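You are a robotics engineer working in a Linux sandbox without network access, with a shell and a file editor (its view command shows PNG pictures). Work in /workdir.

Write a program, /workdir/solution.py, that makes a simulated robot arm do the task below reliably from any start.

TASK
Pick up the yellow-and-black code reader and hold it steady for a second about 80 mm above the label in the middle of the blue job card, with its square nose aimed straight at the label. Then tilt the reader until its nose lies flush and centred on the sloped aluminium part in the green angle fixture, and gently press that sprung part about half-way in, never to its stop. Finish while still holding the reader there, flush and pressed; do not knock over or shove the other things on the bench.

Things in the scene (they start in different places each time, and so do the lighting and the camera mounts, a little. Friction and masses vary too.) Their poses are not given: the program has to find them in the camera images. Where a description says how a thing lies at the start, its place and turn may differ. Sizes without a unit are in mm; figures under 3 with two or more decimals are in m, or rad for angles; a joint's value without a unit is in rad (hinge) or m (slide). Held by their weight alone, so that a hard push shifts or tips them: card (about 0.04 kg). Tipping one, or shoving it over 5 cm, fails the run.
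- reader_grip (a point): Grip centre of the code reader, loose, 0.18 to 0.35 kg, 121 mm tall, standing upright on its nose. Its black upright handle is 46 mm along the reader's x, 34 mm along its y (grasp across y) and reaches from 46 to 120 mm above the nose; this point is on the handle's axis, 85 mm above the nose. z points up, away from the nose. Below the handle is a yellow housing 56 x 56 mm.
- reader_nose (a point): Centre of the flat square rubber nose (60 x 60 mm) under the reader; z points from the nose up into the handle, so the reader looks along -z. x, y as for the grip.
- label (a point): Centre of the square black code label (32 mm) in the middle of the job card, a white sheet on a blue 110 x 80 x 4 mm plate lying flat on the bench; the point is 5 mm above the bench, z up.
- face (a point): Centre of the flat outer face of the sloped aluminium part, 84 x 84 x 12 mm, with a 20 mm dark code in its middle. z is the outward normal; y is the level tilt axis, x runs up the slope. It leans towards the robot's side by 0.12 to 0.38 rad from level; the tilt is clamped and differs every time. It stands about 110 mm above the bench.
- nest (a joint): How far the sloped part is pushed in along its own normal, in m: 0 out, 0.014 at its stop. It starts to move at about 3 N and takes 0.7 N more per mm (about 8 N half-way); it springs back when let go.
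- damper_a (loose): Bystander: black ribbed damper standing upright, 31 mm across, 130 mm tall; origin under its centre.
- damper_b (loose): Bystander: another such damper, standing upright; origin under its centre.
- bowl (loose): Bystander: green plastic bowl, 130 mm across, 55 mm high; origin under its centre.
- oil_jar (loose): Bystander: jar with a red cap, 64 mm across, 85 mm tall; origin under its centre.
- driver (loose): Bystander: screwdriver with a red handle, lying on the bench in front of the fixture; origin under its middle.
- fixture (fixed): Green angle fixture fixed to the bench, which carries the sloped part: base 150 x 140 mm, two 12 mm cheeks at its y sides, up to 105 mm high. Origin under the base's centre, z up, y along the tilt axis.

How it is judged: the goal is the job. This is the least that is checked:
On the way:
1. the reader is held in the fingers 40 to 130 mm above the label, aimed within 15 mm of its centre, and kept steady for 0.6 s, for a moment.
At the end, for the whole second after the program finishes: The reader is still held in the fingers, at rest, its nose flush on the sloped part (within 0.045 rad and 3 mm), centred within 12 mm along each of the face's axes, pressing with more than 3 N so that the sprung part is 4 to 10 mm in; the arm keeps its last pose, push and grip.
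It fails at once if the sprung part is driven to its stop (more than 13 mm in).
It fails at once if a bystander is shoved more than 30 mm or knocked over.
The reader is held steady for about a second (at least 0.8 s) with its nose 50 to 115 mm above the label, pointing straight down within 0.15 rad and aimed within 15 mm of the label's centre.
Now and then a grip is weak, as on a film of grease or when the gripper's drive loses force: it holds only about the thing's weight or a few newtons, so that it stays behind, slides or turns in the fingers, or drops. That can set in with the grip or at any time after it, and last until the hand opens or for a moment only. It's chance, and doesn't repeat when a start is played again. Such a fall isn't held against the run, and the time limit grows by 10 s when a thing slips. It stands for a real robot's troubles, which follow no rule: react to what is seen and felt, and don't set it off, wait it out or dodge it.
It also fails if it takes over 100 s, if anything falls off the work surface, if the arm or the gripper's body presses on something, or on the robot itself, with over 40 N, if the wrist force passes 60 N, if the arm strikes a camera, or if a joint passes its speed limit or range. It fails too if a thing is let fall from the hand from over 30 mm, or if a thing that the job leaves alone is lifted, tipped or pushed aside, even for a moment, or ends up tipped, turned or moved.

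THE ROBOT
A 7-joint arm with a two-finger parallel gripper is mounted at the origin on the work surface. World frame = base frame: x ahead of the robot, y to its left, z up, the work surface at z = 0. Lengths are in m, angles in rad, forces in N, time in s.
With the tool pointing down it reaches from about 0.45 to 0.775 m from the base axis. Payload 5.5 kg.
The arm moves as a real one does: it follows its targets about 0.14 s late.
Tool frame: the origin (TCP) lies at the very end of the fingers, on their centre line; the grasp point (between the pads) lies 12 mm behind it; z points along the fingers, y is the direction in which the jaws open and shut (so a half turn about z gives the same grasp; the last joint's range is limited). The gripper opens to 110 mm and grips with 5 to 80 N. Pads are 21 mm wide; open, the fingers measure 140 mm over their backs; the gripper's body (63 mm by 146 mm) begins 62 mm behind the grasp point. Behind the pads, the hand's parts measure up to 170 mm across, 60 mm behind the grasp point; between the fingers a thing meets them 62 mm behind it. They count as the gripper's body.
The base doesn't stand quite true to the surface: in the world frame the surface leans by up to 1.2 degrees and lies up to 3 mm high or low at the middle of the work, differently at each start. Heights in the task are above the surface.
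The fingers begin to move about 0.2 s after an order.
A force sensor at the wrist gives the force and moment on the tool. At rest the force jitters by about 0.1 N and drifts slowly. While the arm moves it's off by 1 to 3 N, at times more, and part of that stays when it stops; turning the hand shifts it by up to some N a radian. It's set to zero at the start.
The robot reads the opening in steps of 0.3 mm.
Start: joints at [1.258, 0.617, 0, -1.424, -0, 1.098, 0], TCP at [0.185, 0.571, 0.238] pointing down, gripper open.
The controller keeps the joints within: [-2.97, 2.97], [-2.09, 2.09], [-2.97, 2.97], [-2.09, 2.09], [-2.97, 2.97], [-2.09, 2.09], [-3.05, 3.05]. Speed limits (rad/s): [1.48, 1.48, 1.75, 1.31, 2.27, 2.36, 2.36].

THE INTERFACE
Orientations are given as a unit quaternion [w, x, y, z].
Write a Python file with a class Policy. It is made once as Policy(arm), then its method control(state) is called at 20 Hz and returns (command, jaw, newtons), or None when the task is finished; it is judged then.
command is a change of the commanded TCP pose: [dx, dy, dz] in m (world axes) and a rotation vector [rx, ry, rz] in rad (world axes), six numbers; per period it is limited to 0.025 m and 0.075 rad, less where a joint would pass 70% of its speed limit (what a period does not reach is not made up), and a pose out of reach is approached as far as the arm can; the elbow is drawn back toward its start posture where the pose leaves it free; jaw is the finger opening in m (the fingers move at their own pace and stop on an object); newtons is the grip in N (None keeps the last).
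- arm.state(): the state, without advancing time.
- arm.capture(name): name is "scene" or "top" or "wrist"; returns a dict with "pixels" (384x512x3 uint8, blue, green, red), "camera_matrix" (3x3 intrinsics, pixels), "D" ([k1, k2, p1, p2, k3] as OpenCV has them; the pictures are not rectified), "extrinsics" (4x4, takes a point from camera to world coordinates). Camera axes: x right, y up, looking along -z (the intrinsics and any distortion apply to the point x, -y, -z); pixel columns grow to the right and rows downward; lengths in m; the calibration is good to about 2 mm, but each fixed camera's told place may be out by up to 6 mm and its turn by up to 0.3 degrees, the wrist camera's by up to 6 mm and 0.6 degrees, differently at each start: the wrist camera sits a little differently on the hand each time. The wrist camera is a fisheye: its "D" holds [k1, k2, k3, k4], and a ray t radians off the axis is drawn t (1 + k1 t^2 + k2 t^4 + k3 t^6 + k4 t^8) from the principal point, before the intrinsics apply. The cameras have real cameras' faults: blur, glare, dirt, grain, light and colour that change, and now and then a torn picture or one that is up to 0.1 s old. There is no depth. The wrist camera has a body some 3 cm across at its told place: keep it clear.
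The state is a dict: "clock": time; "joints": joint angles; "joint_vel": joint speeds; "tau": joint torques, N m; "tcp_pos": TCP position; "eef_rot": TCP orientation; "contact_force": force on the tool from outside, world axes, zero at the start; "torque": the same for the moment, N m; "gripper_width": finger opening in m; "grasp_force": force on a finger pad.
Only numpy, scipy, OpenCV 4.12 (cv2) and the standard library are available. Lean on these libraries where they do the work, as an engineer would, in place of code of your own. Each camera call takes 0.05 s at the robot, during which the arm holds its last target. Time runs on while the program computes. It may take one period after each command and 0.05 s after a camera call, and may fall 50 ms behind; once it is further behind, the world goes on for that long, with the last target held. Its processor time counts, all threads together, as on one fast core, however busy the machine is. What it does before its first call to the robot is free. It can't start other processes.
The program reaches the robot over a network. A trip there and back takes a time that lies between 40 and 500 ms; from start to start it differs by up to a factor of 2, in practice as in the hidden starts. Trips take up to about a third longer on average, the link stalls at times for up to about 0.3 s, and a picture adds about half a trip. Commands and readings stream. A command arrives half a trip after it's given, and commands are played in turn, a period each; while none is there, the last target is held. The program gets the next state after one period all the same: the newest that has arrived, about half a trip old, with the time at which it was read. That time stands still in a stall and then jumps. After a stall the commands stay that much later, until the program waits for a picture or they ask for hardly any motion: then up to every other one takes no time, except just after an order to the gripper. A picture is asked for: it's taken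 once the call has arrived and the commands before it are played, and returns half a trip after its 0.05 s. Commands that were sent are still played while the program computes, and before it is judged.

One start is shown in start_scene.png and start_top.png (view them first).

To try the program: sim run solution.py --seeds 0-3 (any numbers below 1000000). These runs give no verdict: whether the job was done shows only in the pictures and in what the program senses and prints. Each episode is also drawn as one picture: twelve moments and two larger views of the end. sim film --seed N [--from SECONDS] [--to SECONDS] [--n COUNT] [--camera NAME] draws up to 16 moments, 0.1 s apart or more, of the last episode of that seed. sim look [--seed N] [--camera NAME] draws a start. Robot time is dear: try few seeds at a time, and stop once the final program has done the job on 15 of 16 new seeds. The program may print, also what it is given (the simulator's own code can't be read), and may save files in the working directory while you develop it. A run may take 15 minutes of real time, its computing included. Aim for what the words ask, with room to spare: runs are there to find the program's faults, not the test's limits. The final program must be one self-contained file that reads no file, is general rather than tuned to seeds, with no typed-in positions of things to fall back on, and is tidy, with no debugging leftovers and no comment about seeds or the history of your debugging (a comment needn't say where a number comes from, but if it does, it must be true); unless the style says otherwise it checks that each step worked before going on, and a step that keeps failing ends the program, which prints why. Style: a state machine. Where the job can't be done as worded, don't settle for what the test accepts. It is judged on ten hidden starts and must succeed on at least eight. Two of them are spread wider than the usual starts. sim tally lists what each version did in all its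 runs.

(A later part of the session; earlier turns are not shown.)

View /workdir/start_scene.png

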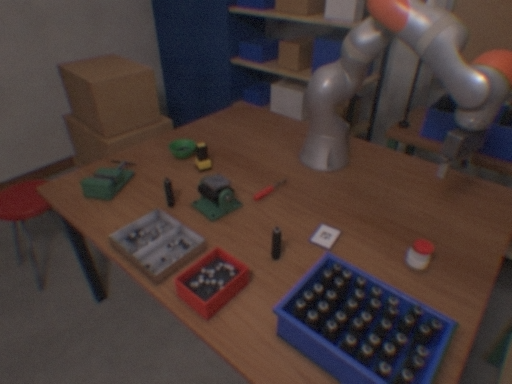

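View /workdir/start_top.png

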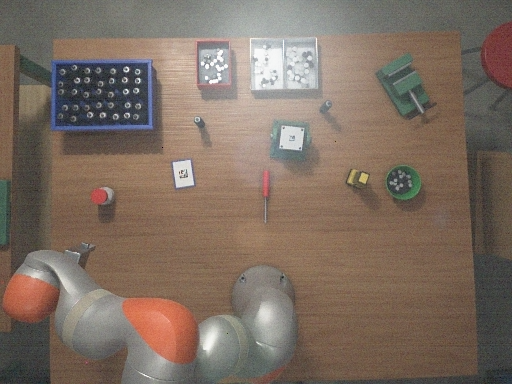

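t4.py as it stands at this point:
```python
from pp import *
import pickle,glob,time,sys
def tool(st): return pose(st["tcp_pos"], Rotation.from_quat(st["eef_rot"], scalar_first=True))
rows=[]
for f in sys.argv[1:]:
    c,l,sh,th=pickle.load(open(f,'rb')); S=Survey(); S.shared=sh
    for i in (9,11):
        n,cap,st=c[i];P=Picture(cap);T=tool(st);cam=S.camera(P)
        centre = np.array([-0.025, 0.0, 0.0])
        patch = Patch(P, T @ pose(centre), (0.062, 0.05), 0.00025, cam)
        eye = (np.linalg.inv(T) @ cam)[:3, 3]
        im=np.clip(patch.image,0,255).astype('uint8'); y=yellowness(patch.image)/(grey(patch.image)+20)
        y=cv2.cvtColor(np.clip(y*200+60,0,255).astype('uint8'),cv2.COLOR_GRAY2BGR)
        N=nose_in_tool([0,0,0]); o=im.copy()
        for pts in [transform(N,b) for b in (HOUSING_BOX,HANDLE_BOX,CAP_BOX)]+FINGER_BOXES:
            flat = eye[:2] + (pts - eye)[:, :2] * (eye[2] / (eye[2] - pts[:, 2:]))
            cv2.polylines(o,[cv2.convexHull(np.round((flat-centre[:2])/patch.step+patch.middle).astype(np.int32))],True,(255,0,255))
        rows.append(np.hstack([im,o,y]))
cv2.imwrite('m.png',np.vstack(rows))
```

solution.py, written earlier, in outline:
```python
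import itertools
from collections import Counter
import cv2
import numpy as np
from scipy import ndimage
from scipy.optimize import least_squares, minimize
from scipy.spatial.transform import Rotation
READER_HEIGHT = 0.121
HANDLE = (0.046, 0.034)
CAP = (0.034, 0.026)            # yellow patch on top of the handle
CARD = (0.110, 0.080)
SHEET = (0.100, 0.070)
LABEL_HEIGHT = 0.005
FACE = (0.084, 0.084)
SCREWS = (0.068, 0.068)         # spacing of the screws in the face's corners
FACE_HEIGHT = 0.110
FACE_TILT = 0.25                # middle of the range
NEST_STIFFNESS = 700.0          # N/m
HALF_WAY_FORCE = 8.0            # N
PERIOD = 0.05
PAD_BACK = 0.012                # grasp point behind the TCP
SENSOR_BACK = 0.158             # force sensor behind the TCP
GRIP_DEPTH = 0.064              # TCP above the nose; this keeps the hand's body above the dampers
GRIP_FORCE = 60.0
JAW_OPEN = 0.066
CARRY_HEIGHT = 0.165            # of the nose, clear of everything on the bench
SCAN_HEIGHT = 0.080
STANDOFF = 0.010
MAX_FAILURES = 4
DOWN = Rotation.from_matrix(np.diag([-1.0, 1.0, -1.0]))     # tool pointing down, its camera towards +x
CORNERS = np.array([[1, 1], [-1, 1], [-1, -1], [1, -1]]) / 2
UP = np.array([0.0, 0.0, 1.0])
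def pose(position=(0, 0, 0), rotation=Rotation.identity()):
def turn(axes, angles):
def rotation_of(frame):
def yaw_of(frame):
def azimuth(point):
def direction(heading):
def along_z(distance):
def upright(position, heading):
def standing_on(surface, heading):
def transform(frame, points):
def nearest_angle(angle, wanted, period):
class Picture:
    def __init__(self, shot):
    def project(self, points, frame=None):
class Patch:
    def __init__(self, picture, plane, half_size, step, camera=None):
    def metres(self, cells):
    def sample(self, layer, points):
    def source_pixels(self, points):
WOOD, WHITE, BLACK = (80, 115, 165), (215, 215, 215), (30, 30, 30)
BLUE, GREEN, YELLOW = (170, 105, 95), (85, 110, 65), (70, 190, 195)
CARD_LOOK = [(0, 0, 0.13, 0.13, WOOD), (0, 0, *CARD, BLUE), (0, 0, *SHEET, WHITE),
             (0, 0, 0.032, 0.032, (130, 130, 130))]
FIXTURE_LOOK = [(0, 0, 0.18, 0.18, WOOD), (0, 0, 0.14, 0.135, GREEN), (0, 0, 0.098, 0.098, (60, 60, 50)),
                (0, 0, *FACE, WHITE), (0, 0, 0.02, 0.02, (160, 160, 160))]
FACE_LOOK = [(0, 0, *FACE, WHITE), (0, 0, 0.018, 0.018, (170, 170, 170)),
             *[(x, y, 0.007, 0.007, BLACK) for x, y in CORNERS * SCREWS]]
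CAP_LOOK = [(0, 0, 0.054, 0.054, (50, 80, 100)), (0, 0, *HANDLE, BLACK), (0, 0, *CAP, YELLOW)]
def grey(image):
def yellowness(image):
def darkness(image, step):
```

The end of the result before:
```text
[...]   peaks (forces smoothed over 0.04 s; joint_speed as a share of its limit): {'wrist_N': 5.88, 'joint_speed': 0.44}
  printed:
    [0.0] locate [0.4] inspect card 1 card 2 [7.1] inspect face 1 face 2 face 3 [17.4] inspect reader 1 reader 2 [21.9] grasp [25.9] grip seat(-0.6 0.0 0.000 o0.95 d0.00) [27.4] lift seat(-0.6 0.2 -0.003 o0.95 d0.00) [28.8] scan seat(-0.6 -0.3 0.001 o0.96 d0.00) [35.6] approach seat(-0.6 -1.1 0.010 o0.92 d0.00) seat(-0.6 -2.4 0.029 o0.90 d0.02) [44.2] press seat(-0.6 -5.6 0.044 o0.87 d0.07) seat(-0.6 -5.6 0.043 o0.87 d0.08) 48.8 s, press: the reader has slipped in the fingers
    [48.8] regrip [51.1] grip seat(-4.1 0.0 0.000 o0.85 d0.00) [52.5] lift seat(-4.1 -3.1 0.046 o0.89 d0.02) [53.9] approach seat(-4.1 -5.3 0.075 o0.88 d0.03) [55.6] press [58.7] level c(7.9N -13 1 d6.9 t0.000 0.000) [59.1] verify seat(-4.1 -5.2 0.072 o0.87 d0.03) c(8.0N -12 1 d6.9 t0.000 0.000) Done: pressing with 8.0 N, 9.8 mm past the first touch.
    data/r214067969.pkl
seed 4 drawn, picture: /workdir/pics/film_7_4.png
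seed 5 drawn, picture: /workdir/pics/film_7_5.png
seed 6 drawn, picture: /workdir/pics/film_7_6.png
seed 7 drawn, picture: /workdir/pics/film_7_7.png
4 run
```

```bash
cd /workdir; cat > t4.py <<'E'
from solution import *
import pickle,glob,time,sys
def tool(st): return pose(st["tcp_pos"], Rotation.from_quat(st["eef_rot"], scalar_first=True))
rows=[]
for f in sys.argv[1:]:
    c,l,sh,th=pickle.load(open(f,'rb')); S=Survey(); S.shared=sh
    ims=[];ms=[]
    for i,(n,cap,st) in enumerate(c):
        if n=='wrist' and 0.025<st['gripper_width']<0.04:
            P=Picture(cap);V=HandView(P,S.camera(P),tool(st))
            im=np.clip(V.patch.image,0,255).astype('uint8');cv2.putText(im,f"{i} {st['clock']:.0f}",(2,12),0,.4,(255,255,255))
            ims.append(np.vstack([im,cv2.cvtColor((V.seen*255).astype('uint8'),cv2.COLOR_GRAY2BGR)]))
    ims=ims[-11:] if len(ims)>15 else ims[:11]
    while len(ims)<11: ims.append(ims[0]*0)
    rows.append(np.hstack(ims))
cv2.imwrite('m.png',np.vstack(rows))
E
python3 t4.py data/r214071673.pkl data/r214077493.pkl data/r214071903.pkl data/r214067969.pkl
cat > lg.py <<'E'
from solution import *
import pickle,sys
np.set_printoptions(precision=3,suppress=True,linewidth=190)
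c,l,sh,th=pickle.load(open(sys.argv[1],'rb'));a,b,k=map(float,sys.argv[2:5]);print(sh,th)
for st,T,j in [x for x in l if a<=x[0]['clock']<=b][::int(k)]:
    off=np.linalg.inv(T)@pose(st["tcp_pos"], Rotation.from_quat(st["eef_rot"], scalar_first=True))
    print('%.2f'%st['clock'],st['tcp_pos'],'off %.1f %.4f v%.3f'%(np.linalg.norm(off[:3,3])*1e3,rotation_of(off).magnitude(),np.abs(st['joint_vel']).max()),st['joints'].round(2),st['contact_force'].round(1),'w%.1f g%.0f'%(st['gripper_width']*1e3,st['grasp_force']))
E
python3 lg.py data/r214071903.pkl 0 16 5;python3 lg.py data/r214071903.pkl 45 56 10; python3 lg.py data/r214067969.pkl 43 54 4;python3 lg.py data/r214077493.pkl 29 46 6
```

View /workdir/m.png

```text
[-0.001 -0.002  0.004  0.001  0.001  0.003  0.002  0.005  0.006  0.     0.     0.     0.    -0.    -0.   ] {'face': array([-0.051, -0.102, -0.344,  0.115,  0.362]), 'card': array([-0.027, -0.385,  2.949]), 'reader': array([-0.1  ,  0.356,  0.439])}
0.00 [0.185 0.571 0.238] off 0.5 0.0004 v0.001 [ 1.26  0.62  0.   -1.42 -0.    1.1  -0.  ] [0. 0. 0.] w110.5 g0
0.81 [0.185 0.571 0.237] off 17.2 0.0130 v0.002 [ 1.26  0.62 -0.   -1.42 -0.    1.1  -0.  ] [0.1 0.  0. ] w110.5 g0
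0.95 [0.185 0.571 0.238] off 56.9 0.0430 v0.003 [ 1.26  0.62  0.   -1.42 -0.    1.1  -0.  ] [-0.1  0.1 -0.1] w110.5 g0
1.28 [0.198 0.565 0.237] off 102.2 0.0778 v0.062 [ 1.24  0.61 -0.   -1.43  0.    1.09 -0.01] [ 1.5 -0.8 -0. ] w109.9 g0
1.56 [0.213 0.556 0.236] off 160.0 0.1238 v0.208 [ 1.21  0.61 -0.01 -1.44  0.01  1.09 -0.03] [-0.9  0.1  0.7] w109.9 g0
1.81 [0.254 0.532 0.233] off 198.8 0.1564 v0.340 [ 1.14  0.6  -0.02 -1.47  0.02  1.07 -0.08] [-0.6  0.9 -0.3] w109.9 g0
2.05 [0.305 0.494 0.23 ] off 226.8 0.1821 v0.439 [ 1.05  0.59 -0.04 -1.5   0.03  1.05 -0.15] [-0.9  1.1 -0.3] w109.9 g0
2.32 [0.367 0.434 0.225] off 233.5 0.1918 v0.524 [ 0.92  0.57 -0.07 -1.55  0.04  1.03 -0.25] [0.3 0.6 0. ] w109.9 g0
2.55 [0.418 0.367 0.22 ] off 237.7 0.2000 v0.569 [ 0.79  0.55 -0.1  -1.59  0.06  1.   -0.34] [0.4 0.1 0.8] w109.9 g0
2.76 [0.456 0.3   0.215] off 239.0 0.2055 v0.589 [ 0.67  0.53 -0.12 -1.63  0.07  0.98 -0.43] [ 0.5  0.2 -0.6] w109.9 g0
3.06 [0.491 0.196 0.209] off 195.8 0.1721 v0.580 [ 0.49  0.51 -0.15 -1.69  0.09  0.95 -0.55] [0.7 0.3 0.4] w109.9 g0
3.31 [0.503 0.112 0.203] off 161.8 0.1449 v0.541 [ 0.35  0.5  -0.17 -1.73  0.1   0.92 -0.65] [ 0.4 -0.  -0.1] w109.9 g0
3.53 [0.503 0.045 0.199] off 127.6 0.1156 v0.481 [ 0.24  0.48 -0.19 -1.77  0.11  0.9  -0.73] [ 0.2 -1.  -0.6] w109.9 g0
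3.79 [ 0.495 -0.018  0.195] off 78.2 0.0716 v0.389 [ 0.12  0.47 -0.2  -1.8   0.12  0.88 -0.8 ] [ 0.2 -0.4  0.1] w109.9 g0
4.05 [ 0.484 -0.062  0.192] off 33.0 0.0304 v0.279 [ 0.04  0.46 -0.21 -1.83  0.12  0.86 -0.86] [-0.2 -0.8  0.1] w109.9 g0
4.28 [ 0.476 -0.085  0.191] off 9.2 0.0083 v0.156 [-0.01  0.46 -0.2  -1.84  0.12  0.85 -0.88] [ 0.  -0.3  0. ] w109.9 g0
4.53 [ 0.473 -0.093  0.19 ] off 0.4 0.0002 v0.052 [-0.04  0.46 -0.19 -1.84  0.11  0.85 -0.89] [-0.1 -0.5 -0.1] w109.9 g0
4.80 [ 0.473 -0.093  0.19 ] off 0.0 0.0001 v0.046 [-0.05  0.46 -0.18 -1.84  0.11  0.85 -0.88] [ 0.1 -0.2  0. ] w109.9 g0
5.04 [ 0.473 -0.093  0.19 ] off 0.0 0.0001 v0.044 [-0.06  0.45 -0.17 -1.84  0.1   0.85 -0.87] [-0.  -0.1 -0.1] w109.9 g0
5.31 [ 0.473 -0.093  0.19 ] off 0.0 0.0000 v0.041 [-0.07  0.45 -0.16 -1.84  0.09  0.85 -0.87] [ 0.  -0.2  0. ] w109.9 g0
5.54 [ 0.473 -0.093  0.19 ] off 0.0 0.0001 v0.039 [-0.08  0.45 -0.15 -1.84  0.09  0.85 -0.86] [-0.  -0.1  0. ] w109.9 g0
5.78 [ 0.473 -0.093  0.19 ] off 0.0 0.0001 v0.037 [-0.08  0.45 -0.14 -1.84  0.08  0.85 -0.86] [-0.  -0.2  0.1] w109.9 g0
6.04 [ 0.473 -0.093  0.19 ] off 0.1 0.0041 v0.029 [-0.09  0.45 -0.13 -1.84  0.07  0.85 -0.85] [ 0.  -0.2 -0.1] w109.9 g0
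6.97 [ 0.473 -0.093  0.19 ] off 5.6 0.1380 v0.002 [-0.11  0.45 -0.11 -1.84  0.06  0.85 -0.84] [-0.1 -0.1  0. ] w109.9 g0
7.22 [ 0.473 -0.093  0.19 ] off 16.0 0.3938 v0.142 [-0.11  0.45 -0.11 -1.85  0.06  0.85 -0.84] [ 0.3 -0.  -0. ] w109.9 g0
7.45 [ 0.469 -0.093  0.19 ] off 22.3 0.5492 v0.681 [-0.09  0.44 -0.13 -1.86  0.07  0.84 -0.74] [ 0.3 -0.   0.3] w109.9 g0
7.71 [ 0.459 -0.092  0.19 ] off 17.8 0.4382 v0.982 [-0.06  0.43 -0.17 -1.89  0.1   0.83 -0.52] [0.2 0.1 0.3] w109.9 g0
7.98 [ 0.447 -0.091  0.19 ] off 6.3 0.1563 v0.801 [-0.02  0.41 -0.22 -1.92  0.12  0.82 -0.26] [-0.1 -0.6 -0.1] w109.9 g0
8.16 [ 0.442 -0.091  0.19 ] off 1.7 0.0399 v0.397 [-0.    0.4  -0.24 -1.93  0.13  0.82 -0.15] [-0.1 -0.3  0.3] w109.9 g0
8.46 [ 0.441 -0.091  0.19 ] off 0.0 0.0006 v0.051 [-0.    0.4  -0.24 -1.94  0.13  0.82 -0.11] [ 0.2 -0.3  0.1] w109.9 g0
8.69 [ 0.441 -0.091  0.19 ] off 0.2 0.0041 v0.026 [-0.01  0.4  -0.23 -1.94  0.12  0.82 -0.11] [ 0.1 -0.2  0.2] w109.9 g0
9.53 [ 0.441 -0.091  0.19 ] off 7.4 0.1381 v0.001 [-0.03  0.4  -0.21 -1.94  0.11  0.82 -0.09] [ 0.1 -0.3 -0. ] w109.9 g0
9.72 [ 0.441 -0.091  0.19 ] off 21.1 0.3958 v0.110 [-0.03  0.4  -0.21 -1.94  0.11  0.82 -0.09] [-0.2 -0.2 -0. ] w109.9 g0
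9.97 [ 0.446 -0.092  0.19 ] off 29.2 0.5492 v0.695 [-0.03  0.41 -0.22 -1.92  0.12  0.82  0.01] [-0.4 -0.1 -0.5] w109.9 g0
10.27 [ 0.46  -0.096  0.19 ] off 22.3 0.4197 v0.979 [-0.    0.44 -0.25 -1.88  0.14  0.84  0.25] [-0.1 -0.3  0.3] w109.9 g0
10.48 [ 0.471 -0.1    0.19 ] off 10.3 0.1942 v0.866 [ 0.02  0.46 -0.29 -1.85  0.17  0.86  0.46] [ 0.1  0.1 -0. ] w109.9 g0
10.74 [ 0.48  -0.103  0.19 ] off 1.3 0.0248 v0.306 [ 0.02  0.48 -0.3  -1.82  0.18  0.87  0.62] [ 0.1 -0.6 -0.3] w109.9 g0
11.03 [ 0.481 -0.103  0.19 ] off 0.1 0.0005 v0.079 [ 0.01  0.48 -0.28 -1.82  0.17  0.87  0.65] [-0.3 -0.5  0.2] w109.9 g0
11.25 [ 0.481 -0.103  0.19 ] off 0.0 0.0000 v0.081 [-0.    0.48 -0.26 -1.81  0.16  0.87  0.66] [-0.3 -0.6 -0. ] w109.9 g0
11.49 [ 0.481 -0.103  0.19 ] off 0.1 0.0000 v0.075 [-0.02  0.48 -0.24 -1.82  0.15  0.87  0.67] [-0.2 -0.6  0.1] w109.9 g0
11.78 [ 0.481 -0.103  0.19 ] off 0.1 0.0001 v0.072 [-0.03  0.48 -0.22 -1.82  0.13  0.86  0.68] [-0.2 -0.6  0.1] w109.9 g0
12.02 [ 0.481 -0.103  0.19 ] off 0.0 0.0001 v0.063 [-0.05  0.48 -0.21 -1.82  0.12  0.86  0.69] [-0.3 -0.6  0.1] w109.9 g0
12.22 [ 0.481 -0.103  0.19 ] off 0.1 0.0001 v0.059 [-0.06  0.47 -0.2  -1.82  0.12  0.86  0.69] [-0.2 -0.6  0. ] w109.9 g0
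12.53 [ 0.481 -0.103  0.19 ] off 0.1 0.0001 v0.054 [-0.07  0.47 -0.18 -1.81  0.11  0.86  0.7 ] [-0.3 -0.5  0. ] w109.9 g0
12.78 [ 0.481 -0.103  0.19 ] off 0.0 0.0000 v0.053 [-0.08  0.47 -0.17 -1.82  0.1   0.86  0.71] [-0.3 -0.6 -0. ] w109.9 g0
13.03 [ 0.481 -0.103  0.19 ] off 0.0 0.0001 v0.051 [-0.09  0.47 -0.15 -1.81  0.09  0.86  0.72] [-0.2 -0.6 -0. ] w109.9 g0
13.19 [ 0.481 -0.103  0.19 ] off 0.0 0.0001 v0.045 [-0.1   0.47 -0.15 -1.81  0.09  0.86  0.72] [-0.3 -0.6 -0. ] w109.9 g0
13.53 [ 0.481 -0.103  0.19 ] off 0.0 0.0001 v0.045 [-0.11  0.47 -0.13 -1.81  0.08  0.86  0.73] [-0.2 -0.7 -0. ] w109.9 g0
13.77 [ 0.481 -0.103  0.19 ] off 0.0 0.0001 v0.039 [-0.12  0.47 -0.12 -1.81  0.07  0.86  0.73] [-0.3 -0.5  0. ] w109.9 g0
14.01 [ 0.481 -0.103  0.19 ] off 0.0 0.0001 v0.035 [-0.12  0.47 -0.11 -1.81  0.07  0.86  0.74] [-0.1 -0.7 -0.1] w109.9 g0
14.27 [ 0.481 -0.103  0.19 ] off 0.0 0.0001 v0.036 [-0.13  0.47 -0.1  -1.81  0.06  0.86  0.74] [-0.3 -0.6 -0. ] w109.9 g0
14.53 [ 0.481 -0.103  0.19 ] off 0.0 0.0001 v0.030 [-0.14  0.47 -0.09 -1.81  0.06  0.86  0.74] [-0.3 -0.6  0.1] w109.9 g0
15.47 [ 0.481 -0.103  0.19 ] off 19.6 0.0320 v0.002 [-0.15  0.47 -0.08 -1.81  0.05  0.86  0.75] [-0.2 -0.6  0.1] w109.9 g0
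15.72 [ 0.481 -0.103  0.19 ] off 72.0 0.1162 v0.046 [-0.15  0.47 -0.08 -1.81  0.05  0.86  0.75] [-0.2  0.4 -0. ] w109.9 g0
15.97 [ 0.486 -0.12   0.19 ] off 124.5 0.1953 v0.449 [-0.19  0.48 -0.07 -1.79  0.04  0.87  0.7 ] [-0.3  1.4  0.3] w109.9 g0
[-0.001 -0.002  0.004  0.001  0.001  0.003  0.002  0.005  0.006  0.     0.     0.     0.    -0.    -0.   ] {'face': array([-0.051, -0.102, -0.344,  0.115,  0.362]), 'card': array([-0.027, -0.385,  2.949]), 'reader': array([-0.1  ,  0.356,  0.439])}
45.02 [ 0.524 -0.346  0.227] off 127.9 0.6457 v0.738 [-0.57  0.68 -0.04 -1.36  0.07  1.09 -0.12] [ 0.1 -1.3 -2.8] w33.9 g60
45.52 [ 0.517 -0.246  0.227] off 123.8 0.6698 v1.235 [-0.42  0.5  -0.09 -1.66  0.18  0.85  0.4 ] [ 0.4 -0.5 -2.3] w33.9 g60
45.96 [ 0.494 -0.158  0.227] off 74.7 0.4244 v1.434 [-0.2   0.34 -0.17 -1.94  0.2   0.62  0.99] [-0.   0.1 -2.7] w33.9 g60
46.47 [ 0.472 -0.098  0.229] off 13.0 0.0516 v0.730 [ 0.09  0.24 -0.3  -2.09  0.06  0.48  1.63] [-0.3  0.1 -2.2] w33.9 g60
47.02 [ 0.473 -0.091  0.231] off 11.2 0.0089 v0.001 [ 0.13  0.24 -0.32 -2.09  0.03  0.48  1.73] [-0.3 -0.6 -2.6] w33.9 g60
47.53 [ 0.473 -0.091  0.231] off 11.2 0.0090 v0.002 [ 0.13  0.24 -0.32 -2.09  0.03  0.48  1.73] [-0.3 -0.5 -2.7] w33.9 g60
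47.93 [ 0.473 -0.091  0.231] off 11.2 0.0089 v0.002 [ 0.13  0.24 -0.32 -2.09  0.03  0.48  1.73] [-0.3 -0.6 -2.6] w33.9 g60
48.48 [ 0.473 -0.091  0.231] off 11.2 0.0090 v0.002 [ 0.13  0.24 -0.32 -2.09  0.03  0.48  1.73] [-0.3 -0.7 -2.7] w33.9 g60
49.56 [ 0.473 -0.091  0.231] off 17.4 0.0090 v0.003 [ 0.13  0.24 -0.32 -2.09  0.03  0.48  1.73] [-0.4 -0.7 -2.5] w33.9 g60
50.08 [ 0.477 -0.093  0.217] off 27.2 0.0090 v0.125 [ 0.09  0.27 -0.28 -2.09  0.04  0.45  1.72] [-0.3 -0.2 -2.4] w33.9 g60
50.57 [ 0.485 -0.095  0.194] off 12.2 0.0090 v0.083 [ 0.06  0.33 -0.25 -2.09  0.05  0.39  1.7 ] [-0.2 -0.5 -2.2] w33.9 g60
51.03 [ 0.486 -0.096  0.19 ] off 11.2 0.0091 v0.001 [ 0.05  0.34 -0.24 -2.09  0.05  0.38  1.71] [-0.1 -0.4 -2.4] w33.9 g60
51.58 [ 0.486 -0.096  0.19 ] off 11.2 0.0090 v0.002 [ 0.05  0.34 -0.24 -2.09  0.05  0.38  1.71] [-0.1 -0.4 -2.6] w33.9 g60
52.08 [ 0.486 -0.096  0.19 ] off 11.2 0.0090 v0.002 [ 0.05  0.34 -0.24 -2.09  0.05  0.38  1.71] [-0.1 -0.4 -2.5] w33.9 g60
52.56 [ 0.486 -0.096  0.19 ] off 11.2 0.0090 v0.001 [ 0.05  0.34 -0.24 -2.09  0.05  0.38  1.71] [-0.2 -0.3 -2.5] w33.9 g60
53.07 [ 0.486 -0.096  0.19 ] off 10.5 0.0083 v0.001 [ 0.05  0.34 -0.24 -2.09  0.05  0.38  1.71] [-0.2 -0.5 -2.5] w33.9 g60
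53.52 [ 0.485 -0.096  0.189] off 10.3 0.0080 v0.012 [ 0.05  0.34 -0.24 -2.09  0.05  0.37  1.71] [-0.3 -0.3 -2.3] w33.9 g60
54.06 [ 0.486 -0.096  0.188] off 10.3 0.0077 v0.001 [ 0.04  0.34 -0.23 -2.09  0.05  0.37  1.71] [-0.3 -0.3 -2.2] w33.9 g60
54.56 [ 0.486 -0.096  0.188] off 10.3 0.0078 v0.001 [ 0.04  0.34 -0.23 -2.09  0.05  0.37  1.71] [-0.2 -0.4 -2.2] w33.9 g60
55.07 [ 0.486 -0.096  0.188] off 10.3 0.0078 v0.002 [ 0.04  0.34 -0.23 -2.09  0.05  0.37  1.71] [-0.2 -0.4 -2.2] w33.9 g60
55.58 [ 0.486 -0.095  0.188] off 10.3 0.0077 v0.001 [ 0.04  0.34 -0.23 -2.09  0.05  0.37  1.71] [-0.2 -0.5 -2.2] w33.9 g60
[ 0.003 -0.001  0.001  0.003 -0.     0.007  0.     0.015  0.001  0.     0.     0.     0.    -0.    -0.   ] {'card': array([-0.009,  0.351,  0.591]), 'face': array([ 0.115,  0.008, -0.173,  0.118,  0.242]), 'reader': array([ 0.01 , -0.316,  0.096])}
43.05 [0.647 0.008 0.191] off 1.0 0.0005 v0.027 [ 0.09  0.65 -0.1  -1.53  0.04  0.73  1.74] [-0.4 -0.1 -3.1] w33.9 g36
43.88 [0.648 0.008 0.19 ] off 0.2 0.0004 v0.002 [ 0.08  0.65 -0.08 -1.53  0.03  0.72  1.75] [-0.5 -0.1 -2.9] w33.9 g36
44.04 [0.648 0.008 0.19 ] off 0.2 0.0003 v0.001 [ 0.08  0.65 -0.08 -1.53  0.03  0.72  1.75] [-0.5 -0.2 -2.8] w33.9 g36
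44.26 [0.648 0.008 0.19 ] off 0.7 0.0004 v0.018 [ 0.08  0.65 -0.08 -1.53  0.03  0.72  1.75] [-0.3 -0.1 -2.8] w33.9 g36
44.47 [0.648 0.008 0.19 ] off 2.3 0.0004 v0.018 [ 0.08  0.65 -0.08 -1.53  0.02  0.72  1.75] [-0.5 -0.1 -2.8] w33.9 g36
44.63 [0.648 0.008 0.19 ] off 3.9 0.0004 v0.013 [ 0.08  0.65 -0.07 -1.53  0.02  0.72  1.76] [-0.5 -0.1 -2.7] w33.9 g36
44.87 [0.648 0.008 0.189] off 4.2 0.0004 v0.016 [ 0.08  0.65 -0.07 -1.53  0.02  0.72  1.76] [-0.4 -0.1 -2.8] w33.9 g36
45.07 [0.648 0.008 0.187] off 4.3 0.0004 v0.014 [ 0.07  0.65 -0.07 -1.53  0.01  0.72  1.76] [-0.4 -0.2 -2.9] w33.9 g36
45.27 [0.649 0.008 0.186] off 4.2 0.0004 v0.015 [ 0.07  0.66 -0.06 -1.53  0.01  0.72  1.76] [-0.2 -0.3 -3. ] w33.9 g36
45.48 [0.649 0.008 0.184] off 4.2 0.0003 v0.015 [ 0.07  0.66 -0.06 -1.53  0.01  0.71  1.76] [-0.3 -0.3 -2.9] w33.9 g36
45.67 [0.649 0.008 0.182] off 4.2 0.0004 v0.015 [ 0.07  0.66 -0.06 -1.53  0.01  0.71  1.77] [-0.3 -0.2 -3.1] w33.9 g36
45.85 [0.65  0.008 0.181] off 4.4 0.0004 v0.013 [ 0.07  0.67 -0.06 -1.53  0.    0.71  1.77] [-0.3 -0.4 -2.8] w33.9 g36
46.09 [0.65  0.008 0.179] off 4.1 0.0005 v0.013 [ 0.06  0.67 -0.05 -1.53  0.    0.71  1.77] [-1.6 -0.6 -0.6] w33.9 g36
46.29 [0.651 0.008 0.178] off 4.1 0.0004 v0.015 [ 0.06  0.67 -0.05 -1.53 -0.    0.7   1.77] [-2.3 -1.   0.2] w33.9 g36
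46.48 [0.651 0.008 0.176] off 4.2 0.0004 v0.015 [ 0.06  0.67 -0.05 -1.53 -0.    0.7   1.77] [-2.9 -1.3  1.1] w33.9 g36
46.67 [0.651 0.008 0.175] off 3.6 0.0004 v0.015 [ 0.06  0.68 -0.05 -1.53 -0.    0.7   1.77] [-3.3 -1.6  1.6] w33.9 g36
46.88 [0.652 0.008 0.173] off 2.8 0.0004 v0.013 [ 0.06  0.68 -0.05 -1.53 -0.01  0.7   1.77] [-3.8 -0.6  2.1] w33.9 g36
47.08 [0.652 0.008 0.172] off 2.0 0.0003 v0.010 [ 0.06  0.68 -0.04 -1.53 -0.01  0.7   1.78] [-3.6  0.2  2.3] w33.9 g36
47.26 [0.652 0.008 0.171] off 1.2 0.0004 v0.008 [ 0.06  0.68 -0.04 -1.53 -0.01  0.69  1.78] [-3.5  0.2  2.5] w33.9 g36
47.48 [0.652 0.008 0.17 ] off 0.5 0.0004 v0.007 [ 0.05  0.69 -0.04 -1.53 -0.01  0.69  1.78] [-3.6  0.2  2.4] w33.9 g36
47.64 [0.652 0.008 0.17 ] off 0.3 0.0004 v0.008 [ 0.05  0.69 -0.04 -1.53 -0.01  0.69  1.78] [-3.4  0.3  2.4] w33.9 g36
48.83 [0.653 0.008 0.17 ] off 2.8 0.0149 v0.002 [ 0.05  0.69 -0.04 -1.53 -0.01  0.69  1.78] [-3.6 -0.   2.3] w33.9 g36
49.01 [0.653 0.008 0.17 ] off 8.2 0.0432 v0.002 [ 0.05  0.69 -0.04 -1.53 -0.01  0.69  1.78] [-3.5 -0.1  2.3] w33.9 g36
49.21 [0.652 0.008 0.17 ] off 8.2 0.0431 v0.015 [ 0.05  0.69 -0.04 -1.53 -0.01  0.69  1.78] [-3.3  0.3  2. ] w33.9 g36
49.44 [0.651 0.007 0.175] off 2.4 0.0123 v0.166 [ 0.08  0.68 -0.06 -1.52 -0.04  0.71  1.82] [-1.3  0.  -0.9] w33.9 g36
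49.62 [0.651 0.007 0.177] off 0.3 0.0011 v0.019 [ 0.09  0.68 -0.07 -1.52 -0.05  0.72  1.83] [-0.5 -0.  -2.8] w33.9 g36
49.80 [0.65  0.007 0.178] off 0.2 0.0004 v0.006 [ 0.09  0.68 -0.07 -1.52 -0.05  0.72  1.83] [-0.1 -0.3 -3. ] w33.9 g36
50.00 [0.651 0.007 0.178] off 0.2 0.0004 v0.006 [ 0.09  0.68 -0.07 -1.52 -0.05  0.72  1.83] [-0.3 -0.3 -3. ] w33.9 g36
50.23 [0.651 0.007 0.178] off 0.2 0.0004 v0.006 [ 0.09  0.68 -0.07 -1.52 -0.05  0.72  1.83] [-0.2 -0.2 -0.1] w35.3 g0
50.43 [0.651 0.007 0.178] off 2.6 0.0432 v0.005 [ 0.09  0.68 -0.07 -1.52 -0.06  0.72  1.83] [-0.2 -0.3 -0.1] w53.8 g0
50.63 [0.651 0.007 0.178] off 2.6 0.0432 v0.004 [ 0.09  0.68 -0.07 -1.52 -0.06  0.72  1.83] [-0.4 -0.2 -0.1] w54.1 g0
50.83 [0.651 0.008 0.178] off 2.4 0.0385 v0.159 [ 0.09  0.68 -0.06 -1.52 -0.05  0.72  1.83] [-0.   0.5 -0.4] w54.1 g0
51.05 [0.65  0.007 0.18 ] off 0.3 0.0029 v0.045 [ 0.05  0.67 -0.03 -1.53 -0.03  0.71  1.79] [-0.3 -0.5 -0.1] w54.1 g0
51.23 [0.65  0.008 0.18 ] off 0.0 0.0002 v0.004 [ 0.05  0.67 -0.03 -1.53 -0.02  0.71  1.79] [-0.3 -0.3 -0.2] w54.1 g0
51.40 [0.65  0.008 0.18 ] off 0.0 0.0000 v0.003 [ 0.04  0.67 -0.03 -1.53 -0.02  0.71  1.79] [-0.2 -0.3 -0.2] w54.1 g0
51.60 [0.65  0.008 0.18 ] off 0.0 0.0001 v0.002 [ 0.04  0.67 -0.03 -1.53 -0.02  0.71  1.79] [-0.3 -0.3 -0.1] w54.1 g0
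51.81 [0.65  0.008 0.18 ] off 0.1 0.0001 v0.002 [ 0.04  0.67 -0.03 -1.53 -0.02  0.71  1.79] [-0.9 -0.1 -0. ] w33.9 g60
52.58 [0.65  0.008 0.18 ] off 5.8 0.0001 v0.001 [ 0.04  0.67 -0.03 -1.53 -0.02  0.71  1.79] [-0.9 -0.1 -0.1] w33.9 g60
52.77 [0.65  0.008 0.18 ] off 15.0 0.0001 v0.002 [ 0.04  0.67 -0.03 -1.53 -0.02  0.71  1.79] [-1.  -0.  -0.1] w33.9 g60
52.98 [0.65  0.008 0.181] off 14.5 0.0001 v0.028 [ 0.04  0.67 -0.03 -1.53 -0.03  0.71  1.79] [-0.2 -0.2 -1.5] w33.9 g60
53.18 [0.648 0.008 0.189] off 5.8 0.0004 v0.096 [ 0.04  0.65 -0.03 -1.53 -0.03  0.72  1.79] [-0.2  0.  -3.1] w33.9 g60
53.35 [0.647 0.008 0.194] off 0.5 0.0002 v0.016 [ 0.04  0.64 -0.03 -1.53 -0.03  0.73  1.79] [-0.3 -0.3 -2.7] w33.9 g60
[-0.001  0.004 -0.002 -0.001  0.001 -0.003 -0.001  0.017  0.001  0.     0.     0.     0.    -0.     0.   ] {'card': array([-0.093,  0.267,  2.916]), 'face': array([ 0.116,  0.017, -0.047,  0.114,  0.372]), 'reader': array([-0.057, -0.304, -1.497])}
29.04 [ 0.493 -0.305  0.058] off 0.0 0.0000 v0.014 [-0.55  0.85 -0.02 -1.56  0.05  0.74  0.9 ] [ 0.2 -0.4  0.1] w65.9 g0
29.34 [ 0.493 -0.305  0.058] off 0.0 0.0001 v0.013 [-0.55  0.85 -0.02 -1.56  0.04  0.74  0.9 ] [ 0.1 -0.5  0.2] w54.4 g0
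30.34 [ 0.493 -0.305  0.058] off 2.8 0.0001 v0.002 [-0.55  0.85 -0.01 -1.56  0.03  0.74  0.91] [-0.1 -0.6  0.4] w33.9 g14
30.56 [ 0.493 -0.305  0.058] off 15.0 0.0001 v0.002 [-0.55  0.85 -0.01 -1.56  0.03  0.74  0.91] [-0.1 -0.7  0.6] w33.9 g14
30.93 [ 0.493 -0.305  0.066] off 6.2 0.0001 v0.093 [-0.55  0.83 -0.01 -1.56  0.03  0.76  0.91] [ 0.2 -0.6 -1.4] w33.9 g14
32.29 [ 0.493 -0.305  0.073] off 1.5 0.0221 v0.001 [-0.56  0.82 -0.01 -1.56  0.03  0.77  0.92] [ 0.  -0.9 -0.7] w33.9 g14
32.58 [ 0.493 -0.305  0.073] off 1.4 0.0216 v0.019 [-0.56  0.82 -0.01 -1.56  0.03  0.77  0.92] [ 0.4 -0.9 -1.3] w33.9 g14
32.91 [ 0.493 -0.305  0.074] off 0.1 0.0006 v0.011 [-0.54  0.81 -0.02 -1.58  0.01  0.75  0.93] [ 0.5 -0.7 -1.4] w33.9 g14
33.18 [ 0.493 -0.305  0.074] off 0.0 0.0001 v0.007 [-0.54  0.81 -0.02 -1.58  0.01  0.75  0.94] [ 0.5 -0.8 -1.3] w33.9 g14
33.51 [ 0.493 -0.305  0.074] off 3.1 0.0042 v0.006 [-0.54  0.81 -0.02 -1.58  0.01  0.75  0.94] [ 0.3 -0.6 -0.2] w53.2 g0
33.80 [ 0.493 -0.305  0.074] off 16.4 0.0222 v0.005 [-0.54  0.81 -0.01 -1.58  0.01  0.75  0.94] [ 0.2 -0.6 -0.3] w54.1 g0
34.09 [ 0.493 -0.305  0.064] off 6.3 0.0085 v0.126 [-0.55  0.83 -0.   -1.57  0.02  0.75  0.93] [ 0.2 -0.4 -0.2] w54.1 g0
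34.40 [ 0.493 -0.305  0.058] off 0.1 0.0002 v0.005 [-0.56  0.85  0.   -1.56  0.02  0.74  0.92] [ 0.3 -0.4 -0. ] w54.1 g0
34.71 [ 0.493 -0.305  0.058] off 0.0 0.0001 v0.003 [-0.56  0.85  0.   -1.56  0.02  0.74  0.92] [ 0.2 -0.4  0. ] w54.1 g0
35.00 [ 0.493 -0.305  0.058] off 0.0 0.0001 v0.004 [-0.56  0.85  0.   -1.56  0.02  0.74  0.92] [-0.3 -0.4  0.8] w33.9 g60
36.84 [ 0.493 -0.305  0.058] off 14.2 0.0001 v0.002 [-0.56  0.85  0.   -1.56  0.02  0.74  0.92] [-0.7 -0.8  1. ] w33.9 g11
37.18 [ 0.493 -0.305  0.062] off 10.8 0.0003 v0.086 [-0.56  0.84  0.   -1.56  0.02  0.75  0.92] [ 0.2 -0.6 -1.7] w33.9 g11
37.47 [ 0.493 -0.305  0.072] off 0.9 0.0060 v0.016 [-0.56  0.82  0.   -1.56  0.02  0.77  0.92] [-0.2 -0.6 -0.7] w33.9 g11
38.83 [ 0.493 -0.305  0.073] off 1.4 0.0243 v0.001 [-0.57  0.82  0.   -1.56  0.01  0.77  0.92] [-0.  -0.8 -0.9] w33.9 g11
39.06 [ 0.492 -0.305  0.073] off 0.8 0.0120 v0.109 [-0.56  0.82 -0.   -1.57  0.01  0.76  0.93] [ 0.3 -0.9 -1.1] w33.9 g11
39.41 [ 0.493 -0.305  0.074] off 0.0 0.0001 v0.003 [-0.55  0.81 -0.01 -1.58  0.    0.75  0.94] [ 0.3 -0.8 -0.8] w33.9 g11
39.67 [ 0.493 -0.305  0.074] off 0.1 0.0001 v0.003 [-0.55  0.81 -0.01 -1.58  0.    0.75  0.95] [-0.1 -1.  -0.4] w33.9 g11
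40.02 [ 0.493 -0.305  0.074] off 6.4 0.0095 v0.003 [-0.55  0.81 -0.01 -1.58  0.    0.75  0.95] [ 0.3 -0.5 -0.1] w53.8 g0
40.32 [ 0.493 -0.305  0.074] off 16.4 0.0243 v0.005 [-0.55  0.81 -0.01 -1.58 -0.    0.75  0.95] [ 0.3 -0.4  0.3] w54.1 g0
40.63 [ 0.493 -0.305  0.062] off 4.6 0.0069 v0.067 [-0.56  0.84  0.   -1.57  0.01  0.74  0.93] [ 0.2 -0.2  0. ] w54.1 g0
40.91 [ 0.493 -0.305  0.058] off 0.1 0.0002 v0.004 [-0.57  0.85  0.01 -1.56  0.01  0.74  0.93] [-0.  -0.4  0.4] w54.1 g0
41.23 [ 0.493 -0.305  0.058] off 0.0 0.0001 v0.002 [-0.57  0.85  0.01 -1.56  0.01  0.74  0.93] [ 0.2 -0.6  0.4] w54.1 g0
41.52 [ 0.493 -0.305  0.058] off 0.1 0.0001 v0.001 [-0.57  0.85  0.01 -1.56  0.01  0.74  0.93] [-0.5 -0.6  1.2] w33.9 g60
43.00 [ 0.493 -0.305  0.058] off 5.8 0.0001 v0.001 [-0.57  0.85  0.01 -1.56  0.01  0.74  0.93] [-0.8 -0.2  1.5] w33.9 g60
43.30 [ 0.493 -0.305  0.058] off 15.0 0.0001 v0.002 [-0.57  0.85  0.01 -1.56  0.01  0.74  0.93] [-0.7 -0.2  1.6] w33.9 g60
43.58 [ 0.492 -0.305  0.066] off 6.7 0.0003 v0.098 [-0.57  0.83  0.01 -1.56  0.01  0.76  0.93] [ 0.5 -0.4 -2.3] w33.9 g60
44.98 [ 0.493 -0.305  0.072] off 13.5 0.0001 v0.002 [-0.57  0.82  0.01 -1.56  0.01  0.77  0.93] [ 0.1 -0.6 -2.2] w33.9 g60
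45.28 [ 0.492 -0.305  0.074] off 70.6 0.0004 v0.055 [-0.57  0.82  0.01 -1.56  0.01  0.77  0.93] [ 0.4 -0.5 -3.9] w33.9 g60
45.57 [ 0.492 -0.305  0.1  ] off 106.6 0.0007 v0.301 [-0.57  0.77  0.01 -1.56  0.01  0.82  0.93] [ 0.3 -0.2 -3.9] w33.9 g60
45.88 [ 0.493 -0.305  0.167] off 60.3 0.0012 v0.430 [-0.57  0.67  0.01 -1.54  0.01  0.94  0.93] [ 1.  -0.7 -1. ] w33.9 g60
```

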